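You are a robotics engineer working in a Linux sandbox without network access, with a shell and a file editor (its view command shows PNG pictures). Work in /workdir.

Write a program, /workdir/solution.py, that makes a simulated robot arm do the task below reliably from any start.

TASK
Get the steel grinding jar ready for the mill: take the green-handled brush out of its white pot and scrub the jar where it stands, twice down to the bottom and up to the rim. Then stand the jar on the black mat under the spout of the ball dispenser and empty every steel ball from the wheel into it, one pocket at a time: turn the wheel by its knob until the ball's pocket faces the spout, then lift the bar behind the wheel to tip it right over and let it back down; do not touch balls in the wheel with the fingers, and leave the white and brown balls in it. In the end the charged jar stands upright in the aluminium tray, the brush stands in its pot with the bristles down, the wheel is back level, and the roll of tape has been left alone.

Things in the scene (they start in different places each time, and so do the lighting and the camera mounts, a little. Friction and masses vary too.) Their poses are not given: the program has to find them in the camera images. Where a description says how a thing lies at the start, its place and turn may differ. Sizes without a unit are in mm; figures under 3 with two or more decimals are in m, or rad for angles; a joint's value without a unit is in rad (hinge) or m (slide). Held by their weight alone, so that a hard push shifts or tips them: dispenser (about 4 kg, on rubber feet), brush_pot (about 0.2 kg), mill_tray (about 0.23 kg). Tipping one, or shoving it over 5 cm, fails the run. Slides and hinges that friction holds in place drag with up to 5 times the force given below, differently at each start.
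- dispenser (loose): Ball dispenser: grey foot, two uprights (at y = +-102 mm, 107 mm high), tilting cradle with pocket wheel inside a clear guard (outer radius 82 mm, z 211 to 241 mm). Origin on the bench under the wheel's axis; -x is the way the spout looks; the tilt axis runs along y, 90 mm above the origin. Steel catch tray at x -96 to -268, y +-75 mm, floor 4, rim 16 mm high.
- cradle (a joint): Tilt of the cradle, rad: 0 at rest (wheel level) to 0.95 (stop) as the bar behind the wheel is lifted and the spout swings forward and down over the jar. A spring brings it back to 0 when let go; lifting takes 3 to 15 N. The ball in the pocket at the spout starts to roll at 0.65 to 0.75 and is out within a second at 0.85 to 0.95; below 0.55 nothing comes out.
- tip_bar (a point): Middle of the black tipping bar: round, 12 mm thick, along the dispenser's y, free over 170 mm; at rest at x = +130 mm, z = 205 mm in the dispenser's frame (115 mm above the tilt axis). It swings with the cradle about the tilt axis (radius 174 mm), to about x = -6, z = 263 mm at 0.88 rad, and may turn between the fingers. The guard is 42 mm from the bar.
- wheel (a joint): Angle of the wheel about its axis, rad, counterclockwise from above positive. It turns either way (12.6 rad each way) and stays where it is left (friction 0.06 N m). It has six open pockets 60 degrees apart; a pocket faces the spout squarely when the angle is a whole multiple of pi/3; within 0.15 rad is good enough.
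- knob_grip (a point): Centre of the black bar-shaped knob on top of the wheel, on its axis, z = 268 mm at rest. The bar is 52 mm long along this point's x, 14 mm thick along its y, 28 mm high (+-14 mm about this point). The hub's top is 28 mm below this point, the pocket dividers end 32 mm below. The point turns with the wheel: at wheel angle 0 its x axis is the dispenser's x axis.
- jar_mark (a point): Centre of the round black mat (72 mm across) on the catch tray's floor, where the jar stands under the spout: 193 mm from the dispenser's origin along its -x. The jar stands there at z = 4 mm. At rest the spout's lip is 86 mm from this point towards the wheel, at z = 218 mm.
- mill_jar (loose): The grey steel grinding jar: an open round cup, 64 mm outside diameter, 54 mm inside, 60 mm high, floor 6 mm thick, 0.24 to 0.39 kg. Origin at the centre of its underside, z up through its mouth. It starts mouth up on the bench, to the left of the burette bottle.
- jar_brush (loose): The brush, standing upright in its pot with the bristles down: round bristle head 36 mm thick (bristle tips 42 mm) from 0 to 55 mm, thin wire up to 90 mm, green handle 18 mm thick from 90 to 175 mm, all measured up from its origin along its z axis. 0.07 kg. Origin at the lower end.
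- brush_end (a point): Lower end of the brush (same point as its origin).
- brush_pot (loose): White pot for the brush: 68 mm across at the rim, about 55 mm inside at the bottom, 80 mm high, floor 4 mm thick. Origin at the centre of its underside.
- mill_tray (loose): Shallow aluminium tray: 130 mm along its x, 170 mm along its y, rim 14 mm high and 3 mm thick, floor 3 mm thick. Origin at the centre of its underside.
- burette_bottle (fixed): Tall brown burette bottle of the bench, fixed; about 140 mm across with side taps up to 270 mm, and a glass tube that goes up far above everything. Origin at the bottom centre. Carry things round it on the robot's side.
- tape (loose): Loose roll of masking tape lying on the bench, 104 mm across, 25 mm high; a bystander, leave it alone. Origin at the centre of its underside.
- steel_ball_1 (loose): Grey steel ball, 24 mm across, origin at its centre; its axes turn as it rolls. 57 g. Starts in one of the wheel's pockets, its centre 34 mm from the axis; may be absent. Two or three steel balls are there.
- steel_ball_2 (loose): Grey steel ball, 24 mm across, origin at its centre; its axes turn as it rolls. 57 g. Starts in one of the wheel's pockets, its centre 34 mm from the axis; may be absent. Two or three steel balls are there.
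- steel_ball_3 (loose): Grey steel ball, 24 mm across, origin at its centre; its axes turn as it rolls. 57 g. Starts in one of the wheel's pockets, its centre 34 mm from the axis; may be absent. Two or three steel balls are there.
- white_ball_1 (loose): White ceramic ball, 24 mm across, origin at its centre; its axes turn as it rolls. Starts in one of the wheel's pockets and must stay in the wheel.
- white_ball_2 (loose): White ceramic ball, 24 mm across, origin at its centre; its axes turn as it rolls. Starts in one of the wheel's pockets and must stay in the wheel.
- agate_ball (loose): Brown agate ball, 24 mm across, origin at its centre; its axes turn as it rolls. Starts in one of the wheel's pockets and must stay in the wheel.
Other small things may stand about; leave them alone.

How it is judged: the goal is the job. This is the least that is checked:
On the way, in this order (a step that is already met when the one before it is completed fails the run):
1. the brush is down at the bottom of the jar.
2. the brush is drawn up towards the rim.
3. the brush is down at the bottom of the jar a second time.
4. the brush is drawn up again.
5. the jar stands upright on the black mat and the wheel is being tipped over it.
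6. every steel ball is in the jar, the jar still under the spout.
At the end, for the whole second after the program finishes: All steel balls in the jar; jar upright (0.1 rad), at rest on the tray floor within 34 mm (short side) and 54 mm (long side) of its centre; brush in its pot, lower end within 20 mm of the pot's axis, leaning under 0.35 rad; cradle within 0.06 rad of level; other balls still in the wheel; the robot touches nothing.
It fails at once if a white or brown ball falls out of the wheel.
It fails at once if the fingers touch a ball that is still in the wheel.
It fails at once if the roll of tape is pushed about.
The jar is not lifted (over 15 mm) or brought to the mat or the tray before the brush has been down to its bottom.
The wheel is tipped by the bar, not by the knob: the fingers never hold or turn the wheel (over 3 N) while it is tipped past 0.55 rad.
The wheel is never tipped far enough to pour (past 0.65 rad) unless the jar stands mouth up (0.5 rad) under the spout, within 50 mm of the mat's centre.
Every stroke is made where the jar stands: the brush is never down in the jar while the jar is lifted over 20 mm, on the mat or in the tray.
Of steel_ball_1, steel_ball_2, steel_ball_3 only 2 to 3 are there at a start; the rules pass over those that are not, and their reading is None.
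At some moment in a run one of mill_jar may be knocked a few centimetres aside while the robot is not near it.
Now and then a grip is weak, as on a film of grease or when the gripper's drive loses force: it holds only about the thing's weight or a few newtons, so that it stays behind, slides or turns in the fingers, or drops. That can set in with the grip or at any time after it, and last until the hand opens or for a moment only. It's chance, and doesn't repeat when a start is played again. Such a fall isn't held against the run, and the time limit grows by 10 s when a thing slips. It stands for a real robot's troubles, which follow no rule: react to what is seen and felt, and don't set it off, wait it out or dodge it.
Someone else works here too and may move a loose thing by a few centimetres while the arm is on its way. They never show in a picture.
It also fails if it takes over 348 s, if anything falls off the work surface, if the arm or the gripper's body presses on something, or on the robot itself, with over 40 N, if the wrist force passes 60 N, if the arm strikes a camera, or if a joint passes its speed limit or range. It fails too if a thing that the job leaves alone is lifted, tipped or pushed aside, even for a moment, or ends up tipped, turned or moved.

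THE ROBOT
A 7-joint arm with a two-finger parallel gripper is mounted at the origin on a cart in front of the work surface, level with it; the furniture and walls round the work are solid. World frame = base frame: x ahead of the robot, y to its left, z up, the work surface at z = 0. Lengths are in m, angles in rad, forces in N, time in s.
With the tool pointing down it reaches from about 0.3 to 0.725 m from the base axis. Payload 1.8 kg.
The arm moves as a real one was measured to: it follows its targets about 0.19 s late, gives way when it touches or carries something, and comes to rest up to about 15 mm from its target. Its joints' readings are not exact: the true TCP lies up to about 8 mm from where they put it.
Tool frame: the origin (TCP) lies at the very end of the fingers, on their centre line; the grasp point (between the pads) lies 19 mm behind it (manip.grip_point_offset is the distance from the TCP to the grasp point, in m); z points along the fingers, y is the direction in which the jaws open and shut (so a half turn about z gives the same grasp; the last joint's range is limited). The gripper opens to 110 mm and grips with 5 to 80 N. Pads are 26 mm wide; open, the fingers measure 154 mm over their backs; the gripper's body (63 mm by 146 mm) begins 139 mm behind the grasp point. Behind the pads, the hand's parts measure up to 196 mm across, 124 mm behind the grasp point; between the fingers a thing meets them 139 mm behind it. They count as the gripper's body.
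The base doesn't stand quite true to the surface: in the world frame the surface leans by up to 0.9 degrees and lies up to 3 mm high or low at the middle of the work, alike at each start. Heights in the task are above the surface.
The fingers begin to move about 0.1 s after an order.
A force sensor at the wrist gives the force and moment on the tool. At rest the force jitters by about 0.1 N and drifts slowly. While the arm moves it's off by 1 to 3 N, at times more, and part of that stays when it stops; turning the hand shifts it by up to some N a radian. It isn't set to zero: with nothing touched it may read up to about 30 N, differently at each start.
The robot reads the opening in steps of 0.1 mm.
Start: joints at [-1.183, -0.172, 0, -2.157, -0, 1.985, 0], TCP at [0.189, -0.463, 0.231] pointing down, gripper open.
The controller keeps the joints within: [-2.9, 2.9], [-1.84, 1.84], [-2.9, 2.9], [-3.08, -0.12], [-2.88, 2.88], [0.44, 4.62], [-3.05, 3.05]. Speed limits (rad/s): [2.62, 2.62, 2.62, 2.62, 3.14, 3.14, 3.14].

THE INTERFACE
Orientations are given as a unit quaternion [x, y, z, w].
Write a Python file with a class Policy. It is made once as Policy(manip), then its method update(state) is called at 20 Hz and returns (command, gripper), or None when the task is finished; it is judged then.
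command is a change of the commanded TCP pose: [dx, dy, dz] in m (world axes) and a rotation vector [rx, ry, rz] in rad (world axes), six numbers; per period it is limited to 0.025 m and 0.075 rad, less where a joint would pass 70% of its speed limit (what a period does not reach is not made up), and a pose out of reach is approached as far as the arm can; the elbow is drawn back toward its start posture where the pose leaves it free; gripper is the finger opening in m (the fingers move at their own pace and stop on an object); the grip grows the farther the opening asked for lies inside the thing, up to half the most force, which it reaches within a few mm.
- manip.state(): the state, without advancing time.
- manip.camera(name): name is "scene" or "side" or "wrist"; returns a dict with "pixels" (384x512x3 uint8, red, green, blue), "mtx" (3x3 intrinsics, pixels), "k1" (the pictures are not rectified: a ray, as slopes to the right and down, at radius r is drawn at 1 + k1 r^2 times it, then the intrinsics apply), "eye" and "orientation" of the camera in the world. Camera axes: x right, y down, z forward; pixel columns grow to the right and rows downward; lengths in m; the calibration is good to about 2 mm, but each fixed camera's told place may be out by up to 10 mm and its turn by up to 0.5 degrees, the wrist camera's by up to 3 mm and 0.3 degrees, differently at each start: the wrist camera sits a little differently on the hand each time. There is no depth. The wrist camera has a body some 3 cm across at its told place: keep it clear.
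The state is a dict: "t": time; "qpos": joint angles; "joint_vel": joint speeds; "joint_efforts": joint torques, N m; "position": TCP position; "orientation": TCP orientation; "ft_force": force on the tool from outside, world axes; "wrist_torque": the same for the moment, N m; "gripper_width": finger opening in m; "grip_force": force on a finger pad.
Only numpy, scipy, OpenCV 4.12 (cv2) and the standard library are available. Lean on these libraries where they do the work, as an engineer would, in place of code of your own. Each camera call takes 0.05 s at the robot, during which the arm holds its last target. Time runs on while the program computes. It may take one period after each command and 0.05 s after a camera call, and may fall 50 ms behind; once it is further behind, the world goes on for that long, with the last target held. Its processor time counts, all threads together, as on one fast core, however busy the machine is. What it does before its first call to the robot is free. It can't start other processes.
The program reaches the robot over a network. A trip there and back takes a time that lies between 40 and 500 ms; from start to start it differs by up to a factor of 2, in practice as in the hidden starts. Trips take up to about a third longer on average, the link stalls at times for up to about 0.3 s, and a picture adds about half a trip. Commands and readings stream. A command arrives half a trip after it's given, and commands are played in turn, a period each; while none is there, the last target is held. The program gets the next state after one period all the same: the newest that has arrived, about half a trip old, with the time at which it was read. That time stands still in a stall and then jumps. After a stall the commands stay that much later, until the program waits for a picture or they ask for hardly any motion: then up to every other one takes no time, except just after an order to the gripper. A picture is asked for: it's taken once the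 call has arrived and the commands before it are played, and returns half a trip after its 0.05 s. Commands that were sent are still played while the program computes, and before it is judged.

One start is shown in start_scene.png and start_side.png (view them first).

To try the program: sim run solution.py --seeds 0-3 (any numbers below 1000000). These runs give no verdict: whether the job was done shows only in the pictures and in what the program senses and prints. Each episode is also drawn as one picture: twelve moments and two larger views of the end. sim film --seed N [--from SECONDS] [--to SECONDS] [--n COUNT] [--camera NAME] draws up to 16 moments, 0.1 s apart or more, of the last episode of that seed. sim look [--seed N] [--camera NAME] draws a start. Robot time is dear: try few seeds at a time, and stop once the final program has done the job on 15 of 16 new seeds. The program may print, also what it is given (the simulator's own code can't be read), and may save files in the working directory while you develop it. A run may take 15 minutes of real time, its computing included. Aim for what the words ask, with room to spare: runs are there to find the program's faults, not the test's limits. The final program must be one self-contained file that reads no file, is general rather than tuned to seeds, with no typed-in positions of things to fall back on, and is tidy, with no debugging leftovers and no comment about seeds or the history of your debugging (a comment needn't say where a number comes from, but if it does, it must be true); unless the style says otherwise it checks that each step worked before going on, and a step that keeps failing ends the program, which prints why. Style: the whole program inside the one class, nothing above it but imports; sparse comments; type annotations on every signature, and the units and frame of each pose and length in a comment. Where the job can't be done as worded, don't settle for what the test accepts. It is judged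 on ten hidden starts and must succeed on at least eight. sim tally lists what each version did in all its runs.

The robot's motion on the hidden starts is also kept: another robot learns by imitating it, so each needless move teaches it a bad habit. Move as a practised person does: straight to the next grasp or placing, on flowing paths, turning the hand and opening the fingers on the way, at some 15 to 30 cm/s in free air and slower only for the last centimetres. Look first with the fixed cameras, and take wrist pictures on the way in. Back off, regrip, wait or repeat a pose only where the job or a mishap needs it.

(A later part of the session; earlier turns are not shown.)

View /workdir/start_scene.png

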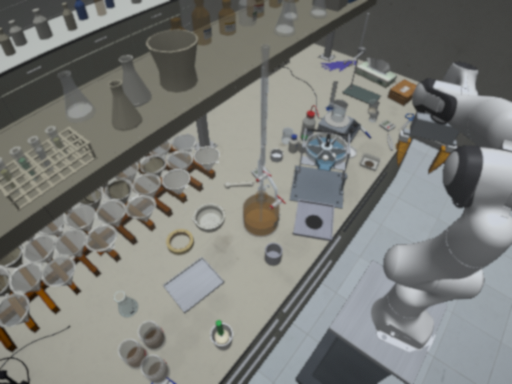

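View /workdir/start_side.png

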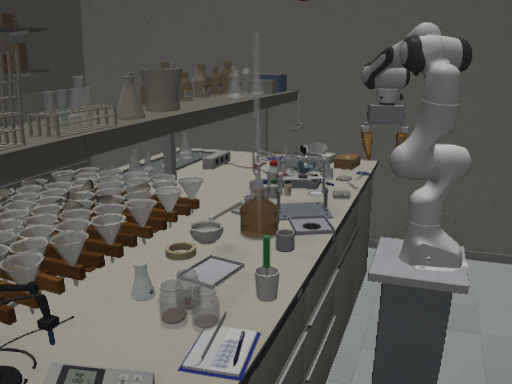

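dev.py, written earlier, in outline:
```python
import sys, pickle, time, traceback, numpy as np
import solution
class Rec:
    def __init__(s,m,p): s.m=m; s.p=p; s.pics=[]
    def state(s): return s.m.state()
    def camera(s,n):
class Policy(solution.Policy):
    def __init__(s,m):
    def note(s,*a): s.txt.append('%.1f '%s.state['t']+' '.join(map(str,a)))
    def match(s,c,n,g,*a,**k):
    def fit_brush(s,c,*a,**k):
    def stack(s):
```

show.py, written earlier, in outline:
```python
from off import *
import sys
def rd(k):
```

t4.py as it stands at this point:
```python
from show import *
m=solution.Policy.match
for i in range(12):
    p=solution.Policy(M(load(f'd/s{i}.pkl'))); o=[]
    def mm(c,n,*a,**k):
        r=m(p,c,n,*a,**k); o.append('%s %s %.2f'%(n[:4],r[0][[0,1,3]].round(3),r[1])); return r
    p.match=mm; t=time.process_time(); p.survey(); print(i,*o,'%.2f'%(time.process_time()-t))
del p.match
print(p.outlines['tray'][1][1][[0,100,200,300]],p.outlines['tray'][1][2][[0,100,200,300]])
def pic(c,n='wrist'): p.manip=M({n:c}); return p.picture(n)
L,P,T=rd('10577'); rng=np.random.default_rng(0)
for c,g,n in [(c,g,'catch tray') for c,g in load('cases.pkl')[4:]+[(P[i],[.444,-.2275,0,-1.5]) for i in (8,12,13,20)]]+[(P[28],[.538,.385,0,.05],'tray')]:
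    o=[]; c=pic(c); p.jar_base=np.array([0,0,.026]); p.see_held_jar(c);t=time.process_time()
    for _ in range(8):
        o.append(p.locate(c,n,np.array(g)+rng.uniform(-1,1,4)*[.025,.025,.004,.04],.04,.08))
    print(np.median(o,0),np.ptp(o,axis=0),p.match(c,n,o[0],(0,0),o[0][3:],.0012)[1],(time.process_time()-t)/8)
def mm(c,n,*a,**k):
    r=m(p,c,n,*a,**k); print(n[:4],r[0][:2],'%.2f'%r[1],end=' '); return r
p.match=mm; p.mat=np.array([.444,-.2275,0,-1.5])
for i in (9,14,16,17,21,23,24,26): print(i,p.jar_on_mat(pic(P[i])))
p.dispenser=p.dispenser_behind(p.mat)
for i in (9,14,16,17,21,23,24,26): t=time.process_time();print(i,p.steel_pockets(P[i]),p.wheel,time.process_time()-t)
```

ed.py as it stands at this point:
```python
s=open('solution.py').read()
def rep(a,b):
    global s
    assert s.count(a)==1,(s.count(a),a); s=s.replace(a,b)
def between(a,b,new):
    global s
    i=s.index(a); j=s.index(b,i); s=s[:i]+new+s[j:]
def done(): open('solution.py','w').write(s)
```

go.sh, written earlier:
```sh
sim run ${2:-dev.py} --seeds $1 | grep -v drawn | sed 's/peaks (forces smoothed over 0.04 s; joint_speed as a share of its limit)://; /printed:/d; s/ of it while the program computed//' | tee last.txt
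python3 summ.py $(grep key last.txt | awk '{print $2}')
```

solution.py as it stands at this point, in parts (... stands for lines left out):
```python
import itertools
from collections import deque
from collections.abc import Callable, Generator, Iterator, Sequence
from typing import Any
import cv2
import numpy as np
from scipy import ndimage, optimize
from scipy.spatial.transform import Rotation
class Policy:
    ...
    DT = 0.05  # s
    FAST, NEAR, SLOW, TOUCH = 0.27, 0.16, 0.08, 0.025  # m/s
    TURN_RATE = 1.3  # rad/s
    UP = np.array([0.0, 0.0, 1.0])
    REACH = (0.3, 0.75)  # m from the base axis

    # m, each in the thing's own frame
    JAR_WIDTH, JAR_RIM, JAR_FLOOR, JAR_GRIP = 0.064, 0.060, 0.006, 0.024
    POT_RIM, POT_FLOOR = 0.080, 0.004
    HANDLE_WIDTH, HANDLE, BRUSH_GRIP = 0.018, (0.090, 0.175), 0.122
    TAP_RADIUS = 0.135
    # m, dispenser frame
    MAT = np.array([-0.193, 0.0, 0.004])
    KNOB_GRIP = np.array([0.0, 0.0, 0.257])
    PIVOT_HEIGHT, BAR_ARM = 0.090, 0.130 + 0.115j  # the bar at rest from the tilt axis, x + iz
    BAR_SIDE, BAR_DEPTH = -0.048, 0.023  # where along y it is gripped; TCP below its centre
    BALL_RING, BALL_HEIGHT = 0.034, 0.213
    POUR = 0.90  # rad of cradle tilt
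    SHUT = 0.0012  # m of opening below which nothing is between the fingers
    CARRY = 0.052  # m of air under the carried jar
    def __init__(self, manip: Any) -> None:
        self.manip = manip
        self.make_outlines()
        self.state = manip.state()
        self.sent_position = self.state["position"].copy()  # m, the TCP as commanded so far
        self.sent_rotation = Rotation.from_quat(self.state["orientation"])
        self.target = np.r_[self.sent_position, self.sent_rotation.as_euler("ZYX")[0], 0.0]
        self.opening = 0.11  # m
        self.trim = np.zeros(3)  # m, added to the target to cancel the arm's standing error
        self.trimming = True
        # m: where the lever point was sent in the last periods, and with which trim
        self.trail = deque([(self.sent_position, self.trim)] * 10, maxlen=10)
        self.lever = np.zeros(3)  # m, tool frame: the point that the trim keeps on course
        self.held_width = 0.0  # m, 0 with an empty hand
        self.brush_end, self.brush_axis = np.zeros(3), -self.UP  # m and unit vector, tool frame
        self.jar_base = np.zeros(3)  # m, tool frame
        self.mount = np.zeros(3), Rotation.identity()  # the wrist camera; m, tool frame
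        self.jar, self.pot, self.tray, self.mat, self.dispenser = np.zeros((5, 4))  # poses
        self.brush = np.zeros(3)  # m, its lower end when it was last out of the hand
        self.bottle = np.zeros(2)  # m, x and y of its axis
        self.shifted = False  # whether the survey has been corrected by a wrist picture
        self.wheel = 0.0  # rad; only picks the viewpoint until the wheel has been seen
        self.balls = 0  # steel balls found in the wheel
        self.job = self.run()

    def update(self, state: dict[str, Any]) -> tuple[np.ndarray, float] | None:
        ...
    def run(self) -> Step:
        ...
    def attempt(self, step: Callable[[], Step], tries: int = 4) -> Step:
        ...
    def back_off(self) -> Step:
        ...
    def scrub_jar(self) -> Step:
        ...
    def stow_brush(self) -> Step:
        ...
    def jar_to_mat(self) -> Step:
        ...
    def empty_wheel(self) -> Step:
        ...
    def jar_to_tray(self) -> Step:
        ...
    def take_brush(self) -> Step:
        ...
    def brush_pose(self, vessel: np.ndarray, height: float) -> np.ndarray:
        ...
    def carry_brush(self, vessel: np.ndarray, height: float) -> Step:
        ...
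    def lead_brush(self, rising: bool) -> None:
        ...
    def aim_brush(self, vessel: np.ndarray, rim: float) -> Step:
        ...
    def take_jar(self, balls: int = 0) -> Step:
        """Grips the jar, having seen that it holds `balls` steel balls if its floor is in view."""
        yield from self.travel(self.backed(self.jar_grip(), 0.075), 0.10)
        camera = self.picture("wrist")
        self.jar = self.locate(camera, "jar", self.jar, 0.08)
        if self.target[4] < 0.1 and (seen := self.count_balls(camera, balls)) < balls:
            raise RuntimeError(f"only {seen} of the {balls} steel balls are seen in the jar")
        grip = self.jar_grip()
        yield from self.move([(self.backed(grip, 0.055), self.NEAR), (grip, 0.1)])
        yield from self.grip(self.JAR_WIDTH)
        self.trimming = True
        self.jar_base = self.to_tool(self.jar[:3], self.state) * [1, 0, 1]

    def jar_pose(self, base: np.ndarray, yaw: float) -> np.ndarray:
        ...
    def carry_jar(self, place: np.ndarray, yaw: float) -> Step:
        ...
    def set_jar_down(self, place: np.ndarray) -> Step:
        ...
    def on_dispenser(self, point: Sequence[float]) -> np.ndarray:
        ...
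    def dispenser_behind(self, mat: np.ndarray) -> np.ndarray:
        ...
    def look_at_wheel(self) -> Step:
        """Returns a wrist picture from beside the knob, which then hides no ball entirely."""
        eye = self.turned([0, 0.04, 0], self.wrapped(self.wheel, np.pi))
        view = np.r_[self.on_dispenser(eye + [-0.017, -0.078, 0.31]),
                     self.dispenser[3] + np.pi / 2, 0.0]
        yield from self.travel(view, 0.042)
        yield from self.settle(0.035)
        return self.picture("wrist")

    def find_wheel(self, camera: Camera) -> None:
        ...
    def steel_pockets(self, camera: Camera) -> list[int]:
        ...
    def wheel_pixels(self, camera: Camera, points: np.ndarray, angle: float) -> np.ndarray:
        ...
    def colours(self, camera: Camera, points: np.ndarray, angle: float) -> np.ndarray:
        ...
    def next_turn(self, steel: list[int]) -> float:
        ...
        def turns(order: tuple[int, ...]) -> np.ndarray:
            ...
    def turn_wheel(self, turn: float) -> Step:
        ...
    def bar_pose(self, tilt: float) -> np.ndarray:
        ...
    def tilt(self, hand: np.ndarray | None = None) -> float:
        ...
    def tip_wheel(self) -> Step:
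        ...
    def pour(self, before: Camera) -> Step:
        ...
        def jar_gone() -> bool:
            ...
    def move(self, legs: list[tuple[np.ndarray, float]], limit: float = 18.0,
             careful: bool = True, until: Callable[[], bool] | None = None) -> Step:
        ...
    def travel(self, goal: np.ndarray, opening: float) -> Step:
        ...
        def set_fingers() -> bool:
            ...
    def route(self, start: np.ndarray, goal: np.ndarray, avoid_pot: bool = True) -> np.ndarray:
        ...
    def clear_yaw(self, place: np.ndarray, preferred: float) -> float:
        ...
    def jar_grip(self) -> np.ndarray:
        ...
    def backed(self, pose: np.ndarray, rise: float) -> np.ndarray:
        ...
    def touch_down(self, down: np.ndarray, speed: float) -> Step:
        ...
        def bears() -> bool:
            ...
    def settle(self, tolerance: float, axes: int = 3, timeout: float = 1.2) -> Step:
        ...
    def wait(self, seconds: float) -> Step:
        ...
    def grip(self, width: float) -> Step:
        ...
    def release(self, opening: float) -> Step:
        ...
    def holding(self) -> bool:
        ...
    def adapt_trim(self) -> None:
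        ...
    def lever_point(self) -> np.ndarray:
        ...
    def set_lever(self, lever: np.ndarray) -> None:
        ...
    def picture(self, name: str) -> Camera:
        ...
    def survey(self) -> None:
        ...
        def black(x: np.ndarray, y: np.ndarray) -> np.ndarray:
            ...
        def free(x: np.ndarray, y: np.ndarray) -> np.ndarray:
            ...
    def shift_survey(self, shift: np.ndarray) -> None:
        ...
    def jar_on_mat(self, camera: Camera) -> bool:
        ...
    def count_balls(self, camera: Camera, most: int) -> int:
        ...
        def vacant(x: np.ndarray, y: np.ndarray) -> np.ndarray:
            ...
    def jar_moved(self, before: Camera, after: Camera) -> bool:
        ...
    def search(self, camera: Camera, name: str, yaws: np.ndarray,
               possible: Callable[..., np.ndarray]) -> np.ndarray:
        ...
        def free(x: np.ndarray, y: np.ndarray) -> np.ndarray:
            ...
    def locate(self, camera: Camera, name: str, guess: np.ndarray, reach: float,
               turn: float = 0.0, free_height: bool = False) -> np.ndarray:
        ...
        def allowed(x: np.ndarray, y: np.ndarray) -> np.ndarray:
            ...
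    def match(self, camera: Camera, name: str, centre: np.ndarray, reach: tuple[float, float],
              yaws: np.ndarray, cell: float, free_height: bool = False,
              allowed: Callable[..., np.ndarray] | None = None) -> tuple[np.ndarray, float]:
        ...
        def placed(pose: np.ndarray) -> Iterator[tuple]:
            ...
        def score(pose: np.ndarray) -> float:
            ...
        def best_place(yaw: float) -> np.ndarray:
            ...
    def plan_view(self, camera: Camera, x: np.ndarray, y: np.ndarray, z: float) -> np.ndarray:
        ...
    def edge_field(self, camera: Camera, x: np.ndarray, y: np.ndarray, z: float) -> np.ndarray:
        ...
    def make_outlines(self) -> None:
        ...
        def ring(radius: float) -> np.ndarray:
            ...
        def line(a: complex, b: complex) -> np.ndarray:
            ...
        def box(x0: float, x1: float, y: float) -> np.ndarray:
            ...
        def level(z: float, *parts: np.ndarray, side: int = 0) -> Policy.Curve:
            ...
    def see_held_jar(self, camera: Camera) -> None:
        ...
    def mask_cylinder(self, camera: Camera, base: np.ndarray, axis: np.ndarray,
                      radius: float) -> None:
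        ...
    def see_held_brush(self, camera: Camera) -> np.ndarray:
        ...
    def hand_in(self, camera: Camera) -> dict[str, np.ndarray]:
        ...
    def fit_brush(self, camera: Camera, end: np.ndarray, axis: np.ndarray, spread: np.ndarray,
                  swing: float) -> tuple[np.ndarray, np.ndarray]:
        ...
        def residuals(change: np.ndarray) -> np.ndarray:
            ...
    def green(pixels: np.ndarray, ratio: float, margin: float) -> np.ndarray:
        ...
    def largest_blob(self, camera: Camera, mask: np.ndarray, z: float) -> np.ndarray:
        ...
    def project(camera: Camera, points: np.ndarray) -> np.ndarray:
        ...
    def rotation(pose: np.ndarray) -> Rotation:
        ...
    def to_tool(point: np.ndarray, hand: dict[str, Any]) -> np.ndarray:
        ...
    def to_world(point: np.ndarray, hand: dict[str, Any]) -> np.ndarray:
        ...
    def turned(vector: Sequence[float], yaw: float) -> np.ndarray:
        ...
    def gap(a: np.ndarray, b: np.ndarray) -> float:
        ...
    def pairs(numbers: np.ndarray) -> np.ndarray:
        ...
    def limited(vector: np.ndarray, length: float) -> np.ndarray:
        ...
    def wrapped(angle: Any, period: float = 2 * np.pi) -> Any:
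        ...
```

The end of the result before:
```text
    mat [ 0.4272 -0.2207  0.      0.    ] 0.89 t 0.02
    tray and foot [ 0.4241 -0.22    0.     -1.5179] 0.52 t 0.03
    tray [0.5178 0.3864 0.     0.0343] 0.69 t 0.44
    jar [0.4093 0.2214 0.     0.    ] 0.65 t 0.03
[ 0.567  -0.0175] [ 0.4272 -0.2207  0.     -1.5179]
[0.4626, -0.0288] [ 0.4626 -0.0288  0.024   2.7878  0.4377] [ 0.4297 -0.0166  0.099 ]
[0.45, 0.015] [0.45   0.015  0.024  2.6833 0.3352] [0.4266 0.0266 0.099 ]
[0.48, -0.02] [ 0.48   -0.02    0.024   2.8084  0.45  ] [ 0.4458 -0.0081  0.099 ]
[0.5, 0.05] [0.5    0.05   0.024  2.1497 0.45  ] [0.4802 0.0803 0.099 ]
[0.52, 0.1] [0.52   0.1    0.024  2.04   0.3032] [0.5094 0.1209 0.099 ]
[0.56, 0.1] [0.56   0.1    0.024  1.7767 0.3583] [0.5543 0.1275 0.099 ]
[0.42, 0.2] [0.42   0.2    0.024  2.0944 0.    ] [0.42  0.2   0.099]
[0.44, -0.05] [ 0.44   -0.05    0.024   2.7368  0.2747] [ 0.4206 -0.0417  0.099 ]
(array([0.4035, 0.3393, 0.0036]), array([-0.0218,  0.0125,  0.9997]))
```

```bash
cd /workdir && bash go.sh 14,16,19,20
```

View /workdir/a.png

```text
seed 14: ran (76.24 s, 0.96 s)
   {'wrist_N': 8.6, 'joint_speed': 0.43}; upsets: ['mill_jar knocked at 23.0 s']
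    key 11025
    Finished: the jar stands in the tray, charged with 2 steel balls.
seed 16: ran (88.2 s, 1.2 s)
   {'wrist_N': 8.48, 'joint_speed': 0.42}; upsets: ['mill_jar was moved 20 mm at 3.6 s']
    key 10289
    Finished: the jar stands in the tray, charged with 3 steel balls.
seed 19: ran (85.89 s, 1.12 s)
   {'wrist_N': 9.83, 'joint_speed': 0.42}; upsets: ['mill_jar knocked at 9.3 s']
    key 10932
    12.6 s, scrub_jar: the jar is not where it was expected
    Finished: the jar stands in the tray, charged with 2 steel balls.
seed 20: ran (76.77 s, 1.09 s)
   {'wrist_N': 8.79, 'joint_speed': 0.43}; upsets: ['mill_jar was moved 26 mm at 3.4 s']
    key 09415
    Finished: the jar stands in the tray, charged with 2 steel balls.
4 run
11025 weak [] | min {'pot': 0.25, 'catch tray': 0.33, 'cradle': 0.49, 'wheel': 0.89, 'tray': 0.39} | onmat [[5, 3], [3, 3]] | changed []
10289 weak [] | min {'pot': 0.23, 'catch tray': 0.34, 'cradle': 0.48, 'wheel': 0.76, 'tray': 0.4} | onmat [[1, 5], [0, 5], [-1, 5]] | changed []
10932 weak [] | min {'pot': 0.17, 'catch tray': 0.34, 'cradle': 0.49, 'wheel': 0.85, 'tray': 0.35} | onmat [[0, 3], [-1, 6]] | changed []
09415 weak [] | min {'pot': 0.23, 'catch tray': 0.37, 'cradle': 0.49, 'wheel': 0.79, 'tray': 0.38} | onmat [[3, 4], [1, 4]] | changed []
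```

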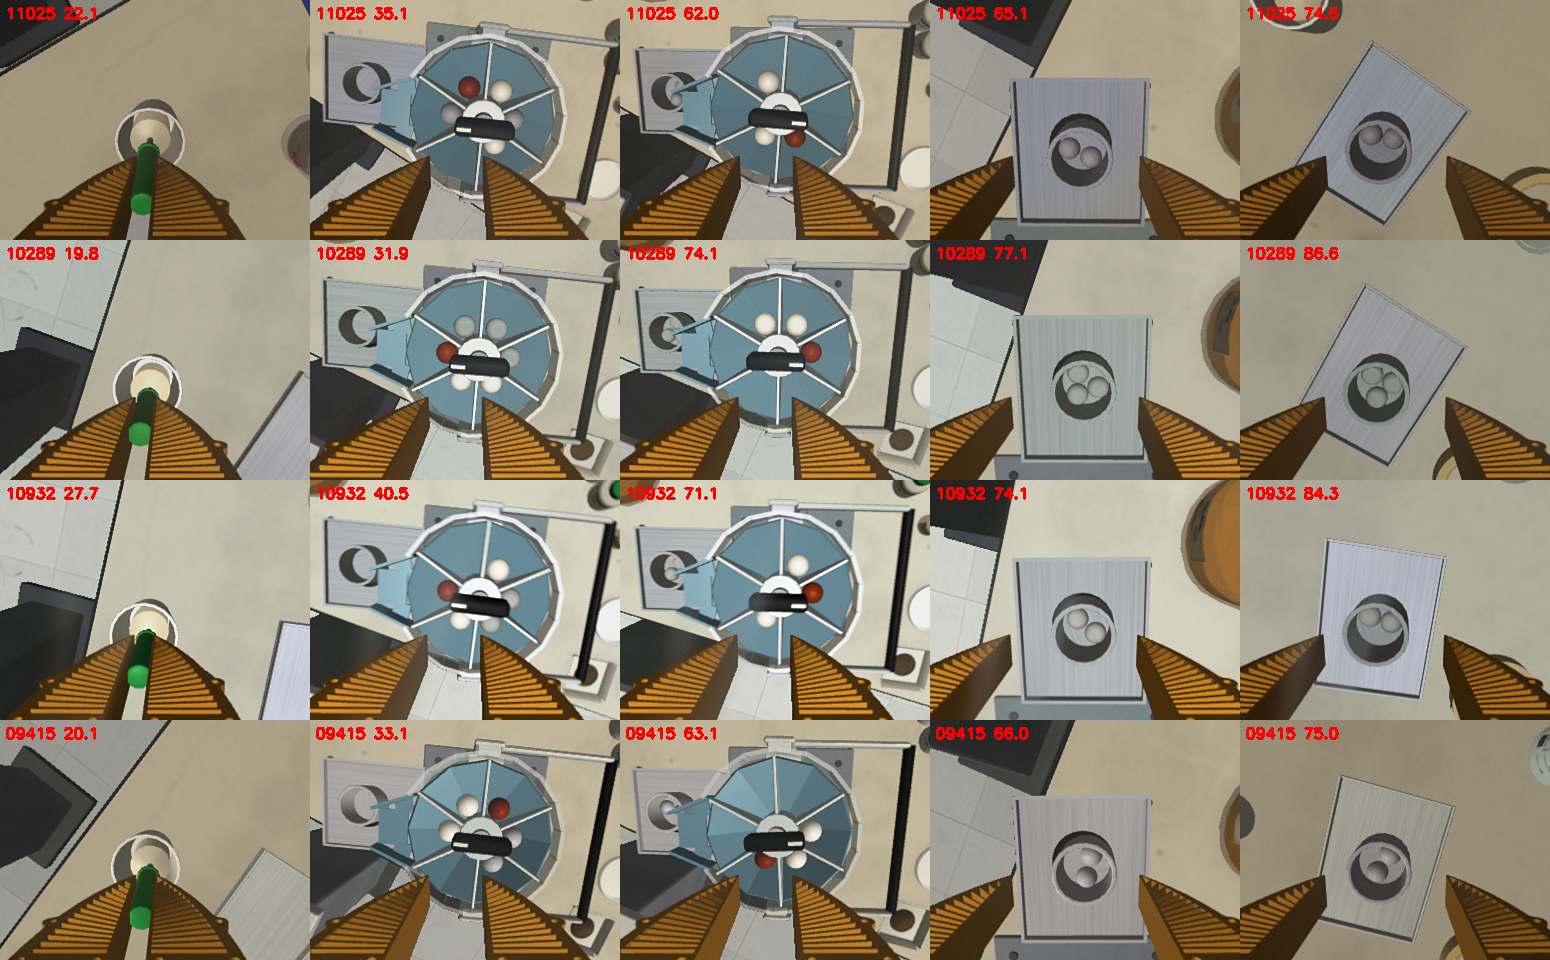

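```bash
cd /workdir && cat > dev2.py <<'E'
import sys; sys.path.insert(0,'/workdir')
import dev, numpy as np
class Policy(dev.Policy):
    """Test harness: loosens the fingers once in each listed situation."""
    def __init__(s,m):
        super().__init__(m); s.until=-1; s.since=0; s.last=None
        s.plan=[('scrub_jar/carry_brush',0.0,0.9),('scrub_jar/move',0.0,1.0),('jar_to_mat/carry_jar',1.3,0.4),('pour/move',0.6,0.6),('jar_to_tray/carry_jar',2.0,0.4)]
    def update(s,st):
        r=super().update(st)
        if r is None: return r
        k=s.stack(); t=st['t']
        if k!=s.last: s.last=k; s.since=t
        for q in s.plan:
            if q[0] in k and t-s.since>=q[1] and s.held_width:
                s.plan.remove(q); s.until=t+q[2]; s.w=s.held_width+0.004
                if 'pour' in q[0]: s.until=-1
                else: print('%.1f inject'%t,q[0])
                break
        return (r[0],s.w) if t<s.until else r
E
bash go.sh 20-22 dev2.py
```

View /workdir/a.png

```text
seed 20: ran (106.44 s, 1.11 s)
   {'wrist_N': 8.29, 'joint_speed': 0.43}; upsets: ['mill_jar was moved 26 mm at 3.3 s']
    key 09415
    6.1 inject scrub_jar/carry_brush
    7.3 s, scrub_jar: the grip was lost
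    17.0 inject scrub_jar/move
    18.2 s, scrub_jar: the brush slid instead of coming up
    19.2 s, scrub_jar: the grip was lost
    42.6 inject jar_to_mat/carry_jar
    43.4 s, jar_to_mat: the grip was lost
    60.8 s, empty_wheel: a pocket is hidden
    92.0 inject jar_to_tray/carry_jar
    92.7 s, jar_to_tray: the grip was lost
    94.5 s, jar_to_tray: only 1 of the 2 steel balls are seen in the jar
    Finished: the jar stands in the tray, charged with 2 steel balls.
seed 21: ran (124.96 s, 1.29 s)
   {'wrist_N': 7.63, 'joint_speed': 0.44}; upsets: ['mill_jar knocked at 51.8 s']
    key 10020
    6.0 inject scrub_jar/carry_brush
    7.2 s, scrub_jar: the grip was lost
    16.6 inject scrub_jar/move
    17.7 s, scrub_jar: the brush slid instead of coming up
    18.8 s, scrub_jar: the grip was lost
    41.1 inject jar_to_mat/carry_jar
    41.8 s, jar_to_mat: the grip was lost
    53.3 s, the jar is off the mat
    110.6 inject jar_to_tray/carry_jar
    111.3 s, jar_to_tray: the grip was lost
    113.1 s, jar_to_tray: only 1 of the 3 steel balls are seen in the jar
    Finished: the jar stands in the tray, charged with 3 steel balls.
seed 22: ran (62.52 s, 0.46 s)
   {'wrist_N': 6.59, 'joint_speed': 0.31}
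    key 08335
    6.9 inject scrub_jar/carry_brush
    8.3 s, scrub_jar: the grip was lost
    18.5 inject scrub_jar/move
    19.6 s, scrub_jar: the brush slid instead of coming up
    20.8 s, scrub_jar: the grip was lost
    45.8 inject jar_to_mat/carry_jar
    46.8 s, jar_to_mat: the grip was lost
    51.2 s, jar_to_mat: the fingers closed to 1 mm
    55.7 s, jar_to_mat: the fingers closed to 1 mm
    59.8 s, jar_to_mat: the fingers closed to 1 mm
    Giving up: 4 tries failed, the last in jar_to_mat: the fingers closed to 1 mm
3 run
09415 weak ['take_brush@6 w9-22 f0(19)', 'take_brush@11 w1-22 f0(33)', 'take_jar@41 w54-68 f0(11)', 'take_jar@47 w60-63 f9(7)', 'take_jar@90 w60-68 f0(9)'] | min {'pot': 0.22, 'catch tray': 0.36, 'cradle': 0.49, 'wheel': 0.83, 'tray': 0.39} | onmat [[2, 3], [0, 3]] | changed []
10020 weak ['take_brush@6 w9-22 f0(19)', 'take_brush@11 w1-22 f0(33)', 'take_jar@39 w59-68 f0(10)', 'take_jar@108 w54-68 f0(9)'] | min {'pot': 0.18, 'catch tray': 0.36, 'cradle': 0.5, 'wheel': 0.73, 'tray': 0.33} | onmat [[18, 6], [2, 5], [0, 5], [-1, 5]] | changed []
08335 weak ['take_brush@6 w9-22 f0(17)', 'take_brush@12 w1-22 f0(33)', 'take_brush@24 w13-17 f2(9)', 'take_jar@44 w59-68 f0(10)'] | min {'pot': 0.24} | onmat [] | changed []
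```

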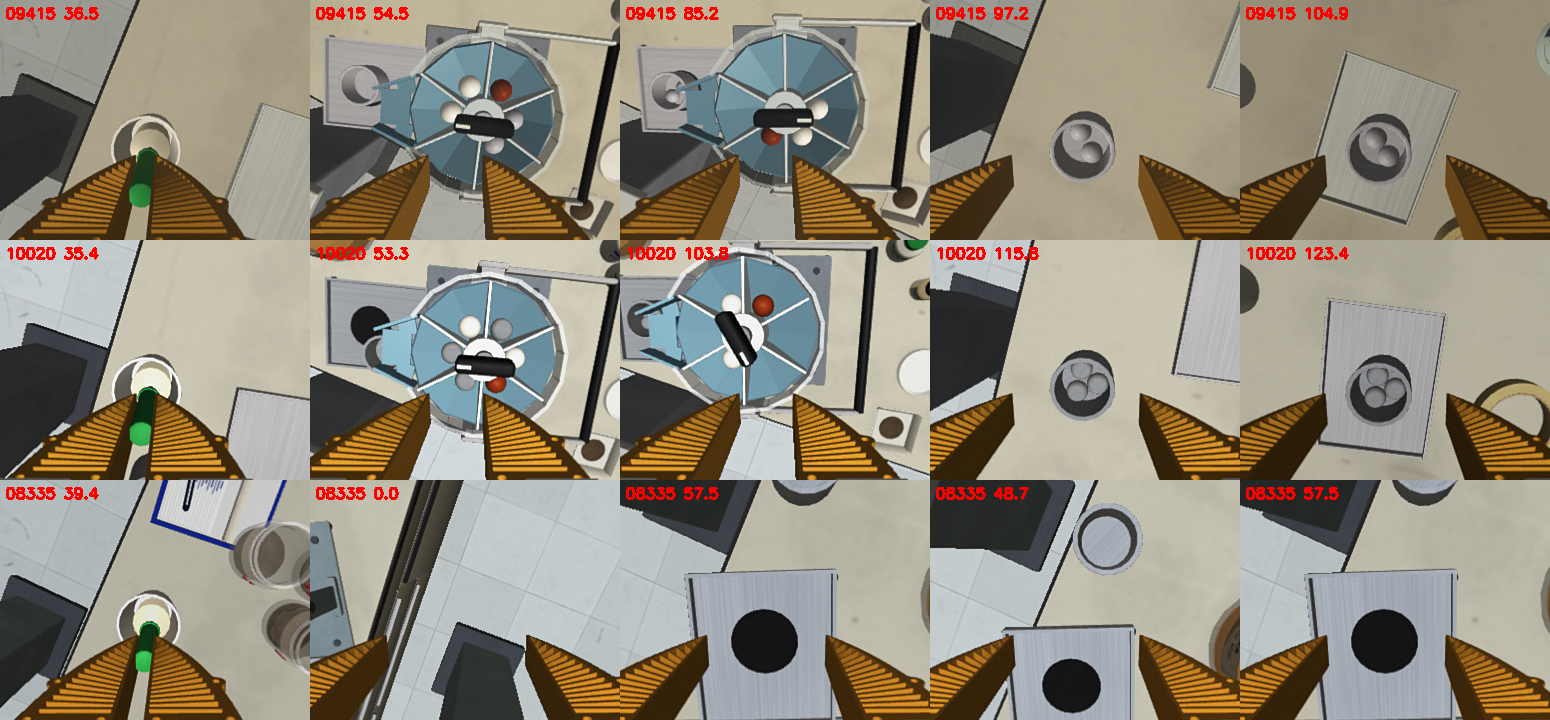

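```bash
cd /workdir && python3 show.py 08335 txt | tail -8; python3 show.py 08335 log 45.5 47 2; cat > t4.py <<'E'
from show import *
import glob,itertools
p=mk(); ims=[]; sc=[]
disc = np.array([[x, y, 0] for x in np.linspace(-1, 1, 13) for y in np.linspace(-1, 1, 13) if np.hypot(x, y) <= 1])
for f in sorted(glob.glob('d/run_*.pkl')):
    k=f[6:11]; L,P,T=rd(k)
    for c in P:
        ns=[n for n,_ in c['fits']]
        if 'wheel' not in ns: continue
        p.manip.d['wrist']=c; c=p.picture('wrist'); p.match=solution.Policy.match.__get__(p)
        p.dispenser=[r for n,r in c['fits'] if n=='cradle'][-1].copy()
        try: p.find_wheel(c)
        except RuntimeError: continue
        n=[]; oc=p.colours
        def col(cam,pts,a):
            if abs(pts[0][2]-p.BALL_HEIGHT)<1e-6: n.append(len(pts))
            return oc(cam,pts,a)
        p.colours=col
        try: p.steel_pockets(c); e=''
        except RuntimeError as x: e=str(x)
        p.colours=oc
        eye=p.turned(c['eye']-p.dispenser[:3],-p.dispenser[3]-p.wheel)
        if e or min(n)<24:
            print(k,'%.1f'%c['t'],n,e,eye.round(3),'%.2f'%p.wheel)
            if e: ims.append(up(c['pixels'][60:260,150:350],3))
        sc.append([min(n+[999]) if not e else 0,eye[0],abs(eye[1])])
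sc=np.array(sc); print(len(sc),np.percentile(sc,[5,25,50,75,95],axis=0)); 
for lo in np.arange(0,.08,.01):
    m=(sc[:,2]>=lo)&(sc[:,2]<lo+.01); print(lo,m.sum(),sc[m,0].mean() if m.any() else '',sc[m,0].min() if m.any() else '')
save('a.png',grid(ims,3))
E
python3 t4.py; grep -h "" /dev/null; python3 - <<'E'
from show import *
import glob
o=[]
for f in sorted(glob.glob('d/run_*.pkl')):
    L,P,T=rd(f[6:11]); ts=[l[0]['t'] for l in L]
    for i,c in enumerate(P):
        s=[l[4] for l in L if l[0]['t']==c['t']]
        if any('take_jar' in x for x in s) and c['name']=='wrist':
            q=[t.split('score ')[1][:4] for t in T if '#%d wrist jar'%i in t]
            if q:o.append(q[-1])
print(sorted(o))
E
```

View /workdir/a.png

```text
42.6 #13 wrist jar [0.4306 0.1271 0.     0.    ] score 0.67 moved [-0.6  1.5  0. ]
42.6 #13 wrist jar [0.4305 0.1271 0.     0.    ] score 0.69 moved [-0.1  0.1  0. ]
48.7 #14 wrist jar [ 0.3919 -0.1518  0.      0.    ] score 0.42 moved [ 13.6 -55.6   0. ]
48.7 #14 wrist jar [ 0.3927 -0.1493  0.      0.    ] score 0.33 moved [0.8 2.4 0. ]
53.2 #15 wrist jar [ 0.3924 -0.1597  0.      0.    ] score 0.42 moved [  1.5 -11.4   0. ]
53.2 #15 wrist jar [ 0.3943 -0.1577  0.      0.    ] score 0.31 moved [1.8 2.  0. ]
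57.5 #16 wrist jar [ 0.3933 -0.1598  0.      0.    ] score 0.41 moved [ 1.9 -3.6  0. ]
57.5 #16 wrist jar [ 0.3931 -0.1608  0.      0.    ] score 0.30 moved [-0.2 -1.   0. ]
45.52 carry_jar/move [0.374 0.052 0.081 2.033 0.   ] err [ 51.1  70.5 -11.3] trim [-0.  2.  0.] F [ 1.5  2.1 -2.6] w 60.2 g 40.0
45.52 carry_jar/move [0.368 0.031 0.08  2.032 0.   ] err [ 56.9  91.6 -11. ] trim [-0.  2.  0.] F [ 1.5  2.1 -2.6] w 60.2 g 40.0
45.52 carry_jar/move [0.364 0.009 0.08  2.031 0.   ] err [ 60.6 113.1 -10.6] trim [-0.  2.  0.] F [ 1.5  2.1 -2.6] w 60.2 g 40.0
45.84 carry_jar/move [ 0.363 -0.013  0.08   2.029  0.   ] err [26.8 85.7 -8.7] trim [-0.  1.  0.] F [-0.5 -1.7 -3.2] w 60.2 g 40.0
45.94 carry_jar/move [ 0.363 -0.035  0.079  2.028  0.   ] err [20.3 99.1 -8.2] trim [-0.  1.  0.] F [ 0.6  0.4 -2.9] w 60.2 g 40.0
46.04 carry_jar/move [ 0.366 -0.056  0.079  2.027  0.   ] err [ 14.  114.1  -7.6] trim [-0.  1.  0.] F [ 0.5  2.7 -3.2] w 60.2 g 40.0
46.14 carry_jar/move [ 0.371 -0.078  0.079  2.026  0.   ] err [  6.1 121.3  -7.6] trim [-0.  1.  0.] F [ 0.8  3.  -3. ] w 60.2 g 40.0
46.23 carry_jar/move [ 0.376 -0.099  0.078  2.025  0.   ] err [ -2.4 123.1  -7.6] trim [-0.  1.  0.] F [ 1.3  2.4 -3.4] w 60.2 g 40.0
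46.34 carry_jar/move [ 0.382 -0.12   0.078  2.024  0.   ] err [ -9.9 118.   -6.3] trim [-0.  1.  0.] F [ 0.2  1.2 -1.1] w 67.1 g 0.0
46.43 carry_jar/move [ 0.388 -0.14   0.078  2.023  0.   ] err [-15.  116.   -3.6] trim [-0.  1.  0.] F [0.5 0.3 1.2] w 67.9 g 0.0
46.54 carry_jar/move [ 0.392 -0.154  0.077  2.022  0.   ] err [-19.8 106.4  -2.1] trim [-0.  1.  0.] F [1.  0.4 0.2] w 68.0 g 0.0
46.64 carry_jar/move [ 0.395 -0.162  0.077  2.022  0.   ] err [-21.7  94.6  -0.3] trim [-0.  0.  0.] F [ 0.9  0.8 -0.3] w 68.0 g 0.0
46.73 carry_jar/move [ 0.395 -0.164  0.077  2.022  0.   ] err [-19.7  79.    1.9] trim [-0.  0.  0.] F [0.5 0.9 0.8] w 58.9 g 0.0
46.84 release [ 0.378 -0.097  0.08   2.022  0.   ] err [  2.4 -10.4   0.9] trim [0. 0. 0.] F [-0.3  0.7  0.3] w 19.1 g 0.0
46.94 release [ 0.378 -0.097  0.08   2.022  0.   ] err [  7.3 -31.4   1.9] trim [0. 0. 0.] F [0.5 0.3 0.5] w 2.3 g 0.0
09153 55.0 [64, 112, 107, 18, 113, 113]  [-0.013  0.019  0.534] 4.18
09153 63.6 [73, 112, 110] a pocket is hidden [-0.015  0.015  0.536] 4.18
09224 52.3 [11, 113, 113, 96, 102, 96]  [ 0.027 -0.034  0.531] 2.16
09415 60.8 [96, 113, 113] a pocket is hidden [-0.026 -0.027  0.541] 4.23
09415 62.5 [81, 113, 113, 19, 95, 104]  [-0.019 -0.035  0.541] 4.23
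09980 43.7 [18, 113, 113, 87, 107, 89]  [ 0.022 -0.034  0.537] 2.10
09980 60.0 [100, 113, 102] a pocket is hidden [-0.03  -0.024  0.532] 3.17
09980 81.4 [107, 113, 104] a pocket is hidden [-0.039 -0.029  0.538] 3.17
09980 91.0 [112, 113, 113] a pocket is hidden [-0.047 -0.029  0.536] 3.17
09980 96.7 [15, 113, 102, 87, 109, 99]  [ 0.022 -0.03   0.536] 2.11
10289 37.6 [77, 113, 113, 20, 100, 106]  [-0.015 -0.032  0.532] 4.15
10577 45.4 [96, 113, 113] a pocket is hidden [-0.028 -0.029  0.538] 3.19
10577 52.7 [14, 113, 113, 82, 110, 100]  [ 0.019 -0.03   0.533] 2.06
10577 66.2 [] a pocket is hidden [ 0.026 -0.01   0.531] 2.06
10577 76.0 [20, 113, 113, 71, 109, 105]  [ 0.014 -0.029  0.538] 2.06
10577 85.0 [105, 113, 108] a pocket is hidden [-0.036  0.009  0.534] 4.13
10577 87.0 [109, 113, 109] a pocket is hidden [-0.045 -0.     0.538] 4.12
10577 88.8 [105, 113, 109] a pocket is hidden [-0.04   0.001  0.538] 4.13
10577 90.7 [105, 113, 109] a pocket is hidden [-0.038 -0.     0.531] 4.13
10577 92.4 [103, 113, 109] a pocket is hidden [-0.034 -0.001  0.536] 4.13
10577 94.7 [104, 113, 109] a pocket is hidden [-0.035  0.001  0.532] 4.12
10932 47.2 [77, 113, 113, 16, 105, 106]  [-0.017 -0.031  0.532] 4.24
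11063 43.0 [104, 101, 113] a pocket is hidden [-0.036 -0.029  0.539] 3.08
11063 48.9 [106, 101, 105] a pocket is hidden [-0.039  0.013  0.533] 4.17
11063 61.3 [83, 99, 113] a pocket is hidden [-0.021 -0.022  0.534] 4.17
11063 71.3 [103, 100, 102] a pocket is hidden [-0.034  0.01   0.54 ] 4.18
11063 77.6 [99, 102, 113] a pocket is hidden [-0.032 -0.024  0.532] 3.15
11269 33.7 [16, 112, 113, 63, 112, 112]  [ 0.012 -0.006  0.534] 3.08
11269 46.2 [] a pocket is hidden [ 0.013 -0.007  0.533] 3.08
11269 54.7 [82, 113, 113] a pocket is hidden [-0.024 -0.008  0.533] 3.08
11269 63.4 [80, 113, 113] a pocket is hidden [-0.022 -0.007  0.536] 3.08
11269 82.9 [91, 112, 105] a pocket is hidden [-0.026  0.018  0.533] 4.19
11269 91.7 [63, 112, 109, 18, 113, 113]  [-0.01   0.013  0.536] 4.19
11273 49.0 [] a pocket is hidden [ 0.021 -0.024  0.533] 2.10
11273 63.5 [84, 113, 113, 20, 104, 105]  [-0.019 -0.031  0.532] 4.19
11586 79.7 [79, 113, 113, 15, 100, 107]  [-0.018 -0.031  0.533] 4.14
11608 43.2 [75, 112, 107, 11, 113, 113]  [-0.017  0.018  0.534] 4.19
11608 51.9 [85, 112, 102] a pocket is hidden [-0.022  0.016  0.533] 4.19
11608 57.8 [90, 113, 112] a pocket is hidden [-0.024 -0.006  0.532] 3.14
11608 66.3 [85, 113, 112] a pocket is hidden [-0.024 -0.011  0.533] 3.14
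12368 45.0 [105, 113, 113] a pocket is hidden [-0.037 -0.027  0.539] 3.11
12368 50.6 [15, 113, 113, 83, 109, 105]  [ 0.019 -0.029  0.533] 2.10
12368 63.0 [] a pocket is hidden [ 0.028 -0.011  0.531] 2.10
12368 77.8 [] a pocket is hidden [ 0.039 -0.015  0.537] 1.06
12368 79.6 [] a pocket is hidden [ 0.035 -0.009  0.541] 1.06
12368 89.5 [] a pocket is hidden [ 0.041 -0.021  0.537] 1.06
12416 48.2 [74, 113, 112] a pocket is hidden [-0.015  0.     0.535] 3.21
12416 55.0 [86, 112, 99] a pocket is hidden [-0.022  0.023  0.527] 4.23
12416 63.6 [64, 111, 106, 12, 103, 113]  [-0.013  0.017  0.537] 4.23
12416 69.6 [96, 113, 112] a pocket is hidden [-0.027 -0.006  0.529] 3.15
12416 71.5 [74, 113, 112] a pocket is hidden [-0.021 -0.009  0.538] 3.14
12416 80.1 [98, 113, 112] a pocket is hidden [-0.028 -0.005  0.535] 3.15
12416 81.9 [96, 113, 109] a pocket is hidden [-0.029 -0.003  0.534] 3.14
12416 83.9 [91, 113, 111] a pocket is hidden [-0.024 -0.001  0.532] 3.14
158 [[ 0.     -0.0357  0.0049]
 [11.25   -0.0147  0.0222]
 [38.     -0.005   0.0401]
 [47.75    0.012   0.0503]
 [59.15    0.0253  0.0597]]
0.0 21 5.619047619047619 0.0
0.01 14 6.428571428571429 0.0
0.02 22 14.5 0.0
0.03 21 28.238095238095237 11.0
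0.04 39 43.94871794871795 33.0
0.05 33 51.54545454545455 38.0
0.06 8 48.125 26.0
0.07 0  
['0.18', '0.18', '0.18', '0.19', '0.20', '0.21', '0.24', '0.25', '0.30', '0.31', '0.33', '0.40', '0.41', '0.49', '0.51', '0.52', '0.52', '0.53', '0.56', '0.57', '0.59', '0.61', '0.62', '0.63', '0.63', '0.64', '0.64', '0.64', '0.64', '0.65', '0.65', '0.66', '0.66', '0.66', '0.66', '0.66', '0.67', '0.67', '0.68', '0.68', '0.69', '0.69', '0.69', '0.69', '0.69', '0.69', '0.71', '0.71', '0.71', '0.71', '0.71', '0.72', '0.72', '0.72', '0.73', '0.73', '0.73', '0.73', '0.74', '0.74', '0.74', '0.75', '0.76', '0.76', '0.78', '0.78', '0.78', '0.78', '0.78', '0.78', '0.79', '0.79', '0.80', '0.81', '0.82', '0.87']
```

```text
read_image /workdir/a.png failed: ret.returncode=1, ret.stderr=b'convert: the picture is 1800x7800 pixels; each side may be at most 4096\n'
```

```bash
cd /workdir && cat > e2.py <<'E'
from ed import *
rep('yield from self.settle(0.035)','yield from self.settle(0.015)')
rep('''        self.jar = self.locate(camera, "jar", self.jar, 0.08)
        if self.target[4] < 0.1 and (seen := self.count_balls(camera, balls)) < balls:
''','''        self.jar = self.locate(camera, "jar", self.jar, 0.12)
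        floor_in_view = self.gap(camera["eye"], self.jar) < 0.1
        if floor_in_view and (seen := self.count_balls(camera, balls)) < balls:
''')
rep('''        self.target = np.r_[self.sent_position, self.sent_rotation.as_euler("ZYX")[0], 0.0]
''','''        yaw = self.sent_rotation.as_euler("ZYX")[0]
        self.target = np.r_[self.sent_position, yaw, 0.0]  # hand pose
''')
rep('''    TAP_RADIUS = 0.135
''','''    TAP_RADIUS = 0.135  # how far the bottle's taps may reach from its axis
''')
# keep the outlines together with the matcher, after the methods that use them
done()
E
python3 e2.py; python3 - <<'E'
import ast,re
src=open('/workdir/solution.py').read(); t=ast.parse(src)
for n in ast.walk(t):
    if isinstance(n,ast.FunctionDef):
        if n.returns is None or any(a.annotation is None and a.arg!='self' for a in n.args.args): print('anno',n.name)
        if len(re.findall(r'\b'+n.name+r'\b',src))<2: print('unused',n.name)
for c in set(re.findall(r'\b[A-Z][A-Z_]{1,}\b',src)):
    if len(re.findall(r'\b'+c+r'\b',src))<2: print('const',c)
print([type(n).__name__ for n in t.body]); print(max(map(len,src.splitlines())))
E
cd /workdir; python3 - <<'E'
from show import *
import glob
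p=mk(); p.survey(); p.match=solution.Policy.match.__get__(p); o=[]; g=[]
for f in sorted(glob.glob('d/run_*.pkl')):
    L,P,T=rd(f[6:11])
    pots=[r for c in P for n,r in c['fits'] if n=='pot']
    for i,c in enumerate(P):
        s=[l[4] for l in L if l[0]['t']==c['t']]; ns=[n for n,_ in c['fits']]
        if any('take_jar' in x for x in s) and c['name']=='wrist' and ns[:2]==['jar','jar']:
            old=c['fits'][1][1]; p.pot=pots[-1]; p.manip.d['wrist']=c; c=p.picture('wrist')
            tcp=p.hand_in(c)['position']; t0=time.process_time()
            new=p.locate(c,'jar',np.r_[tcp[:2],old[2],0],.12); o.append(round(p.gap(old,new)*1e3)); dt=time.process_time()-t0
            if 'ball' in ns: g.append(round(p.gap(c['eye'],old),3))
print(o,dt); print(g)
E
```

```text
unused __init__
unused update
const CC_STAT_AREA
const BORDER_REPLICATE
const TM_CCORR
['Import', 'ImportFrom', 'ImportFrom', 'ImportFrom', 'Import', 'Import', 'ImportFrom', 'ImportFrom', 'ClassDef']
100
    mat [ 0.4272 -0.2207  0.      0.    ] 0.89 t 0.02
    tray and foot [ 0.4241 -0.22    0.     -1.5179] 0.52 t 0.03
    tray [0.5178 0.3864 0.     0.0343] 0.69 t 0.51
    jar [0.4093 0.2214 0.     0.    ] 0.65 t 0.03
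[0, 148, 2, 0, 0, 0, 0, 0, 0, 0, 0, 0, 0, 0, 0, 0, 0, 0, 0, 0, 0, 0, 0, 0, 0, 0, 0, 0, 0, 0, 0, 0, 0, 0, 0, 0, 0, 0, 0, 0, 0, 0, 0, 0, 0, 0, 0, 0, 0, 0, 0, 0, 0, 0, 0, 0, 0, 0, 0, 0, 0, 0, 0] 0.027127649999999726
[0.095, 0.083, 0.081, 0.052, 0.083, 0.05, 0.085, 0.066, 0.08, 0.081, 0.081, 0.082, 0.081, 0.081, 0.084, 0.111, 0.085, 0.087, 0.115, 0.08, 0.099, 0.08, 0.123, 0.083, 0.08, 0.08, 0.079]
```

```bash
cd /workdir && md5sum solution.py && sim run solution.py --seeds 100-105
```

```text
62be34cd4de5b0c20e8e937ef90944ec  solution.py
seed 100: ran (71.07 s, 0.97 s of it while the program computed)
  peaks (forces smoothed over 0.04 s; joint_speed as a share of its limit): {'wrist_N': 7.75, 'joint_speed': 0.41}; upsets: ['mill_jar knocked at 20.6 s']
  printed:
    Finished: the jar stands in the tray, charged with 2 steel balls.
seed 101: ran (98.24 s, 1.36 s of it while the program computed)
  peaks (forces smoothed over 0.04 s; joint_speed as a share of its limit): {'wrist_N': 8.55, 'joint_speed': 0.43}; upsets: ['mill_jar knocked at 34.5 s']
  printed:
    34.6 s, the jar is off the mat
    Finished: the jar stands in the tray, charged with 3 steel balls.
seed 102: ran (69.09 s, 0.96 s of it while the program computed)
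  peaks (forces smoothed over 0.04 s; joint_speed as a share of its limit): {'wrist_N': 8.9, 'joint_speed': 0.43}; upsets: ['mill_jar was moved 26 mm at 3.7 s']
  printed:
    Finished: the jar stands in the tray, charged with 2 steel balls.
seed 103: ran (96.49 s, 1.28 s of it while the program computed)
  peaks (forces smoothed over 0.04 s; joint_speed as a share of its limit): {'wrist_N': 8.0, 'joint_speed': 0.43}; upsets: ['mill_jar was moved 18 mm at 10.0 s', 'mill_jar knocked at 37.7 s']
  printed:
    43.5 s, the jar is off the mat
    Finished: the jar stands in the tray, charged with 2 steel balls.
seed 104: ran (89.4 s, 1.32 s of it while the program computed)
  peaks (forces smoothed over 0.04 s; joint_speed as a share of its limit): {'wrist_N': 7.41, 'joint_speed': 0.43}; upsets: ['mill_jar knocked at 31.8 s']
  printed:
    38.4 s, the jar is off the mat
    Finished: the jar stands in the tray, charged with 2 steel balls.
seed 105: ran (86.83 s, 1.12 s of it while the program computed)
  peaks (forces smoothed over 0.04 s; joint_speed as a share of its limit): {'wrist_N': 13.31, 'joint_speed': 0.42}; upsets: ['mill_jar was moved 29 mm at 9.7 s', 'mill_jar knocked at 50.5 s']
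  printed:
    11.0 s, scrub_jar: it came down on something too high
    52.8 s, the jar is off the mat
    Finished: the jar stands in the tray, charged with 2 steel balls.
seed 100 drawn, picture: /workdir/pics/film_54_100.png
seed 101 drawn, picture: /workdir/pics/film_54_101.png
seed 102 drawn, picture: /workdir/pics/film_54_102.png
seed 103 drawn, picture: /workdir/pics/film_54_103.png
seed 104 drawn, picture: /workdir/pics/film_54_104.png
seed 105 drawn, picture: /workdir/pics/film_54_105.png
6 run
```

View /workdir/pics/film_54_105.png

```bash
cd /workdir && sim run solution.py --seeds 106-110
```

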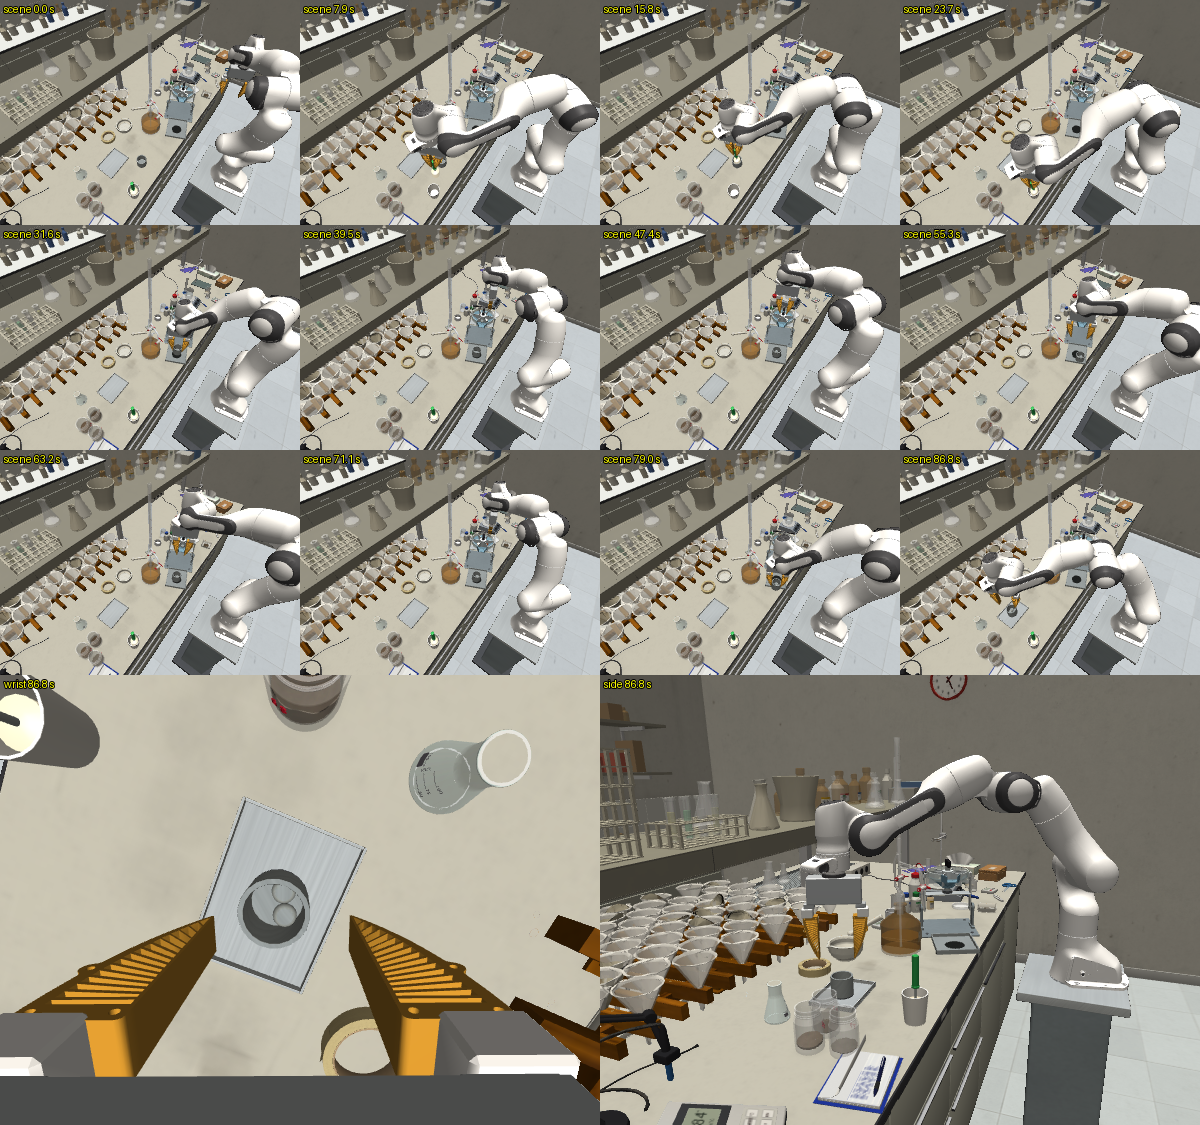

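```text
seed 106: ran (100.97 s, 1.2 s of it while the program computed)
  peaks (forces smoothed over 0.04 s; joint_speed as a share of its limit): {'wrist_N': 8.29, 'joint_speed': 0.44}; upsets: ['mill_jar knocked at 56.0 s']
  printed:
    65.6 s, the jar is off the mat
    Finished: the jar stands in the tray, charged with 3 steel balls.
seed 107: ran (71.77 s, 0.97 s of it while the program computed)
  peaks (forces smoothed over 0.04 s; joint_speed as a share of its limit): {'wrist_N': 8.33, 'joint_speed': 0.43}; upsets: ['mill_jar knocked at 20.1 s']
  printed:
    Finished: the jar stands in the tray, charged with 2 steel balls.
seed 108: ran (100.23 s, 1.31 s of it while the program computed)
  peaks (forces smoothed over 0.04 s; joint_speed as a share of its limit): {'wrist_N': 7.92, 'joint_speed': 0.43}; upsets: ['mill_jar was moved 27 mm at 3.5 s', 'mill_jar knocked at 37.9 s']
  printed:
    46.8 s, the jar is off the mat
    Finished: the jar stands in the tray, charged with 3 steel balls.
seed 109: ran (90.94 s, 1.12 s of it while the program computed)
  peaks (forces smoothed over 0.04 s; joint_speed as a share of its limit): {'wrist_N': 8.91, 'joint_speed': 0.43}
  printed:
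    Finished: the jar stands in the tray, charged with 3 steel balls.
seed 110: ran (101.58 s, 1.09 s of it while the program computed)
  peaks (forces smoothed over 0.04 s; joint_speed as a share of its limit): {'wrist_N': 7.79, 'joint_speed': 0.43}; upsets: ['mill_jar knocked at 43.7 s']
  printed:
    53.8 s, the jar is off the mat
    92.9 s, jar_to_tray: only 2 of the 3 steel balls are seen in the jar
    95.2 s, jar_to_tray: only 2 of the 3 steel balls are seen in the jar
    97.0 s, jar_to_tray: only 2 of the 3 steel balls are seen in the jar
    98.8 s, jar_to_tray: only 2 of the 3 steel balls are seen in the jar
    Giving up: 4 tries failed, the last in jar_to_tray: only 2 of the 3 steel balls are seen in the jar
seed 106 drawn, picture: /workdir/pics/film_59_106.png
seed 107 drawn, picture: /workdir/pics/film_59_107.png
seed 108 drawn, picture: /workdir/pics/film_59_108.png
seed 109 drawn, picture: /workdir/pics/film_59_109.png
seed 110 drawn, picture: /workdir/pics/film_59_110.png
5 run
```

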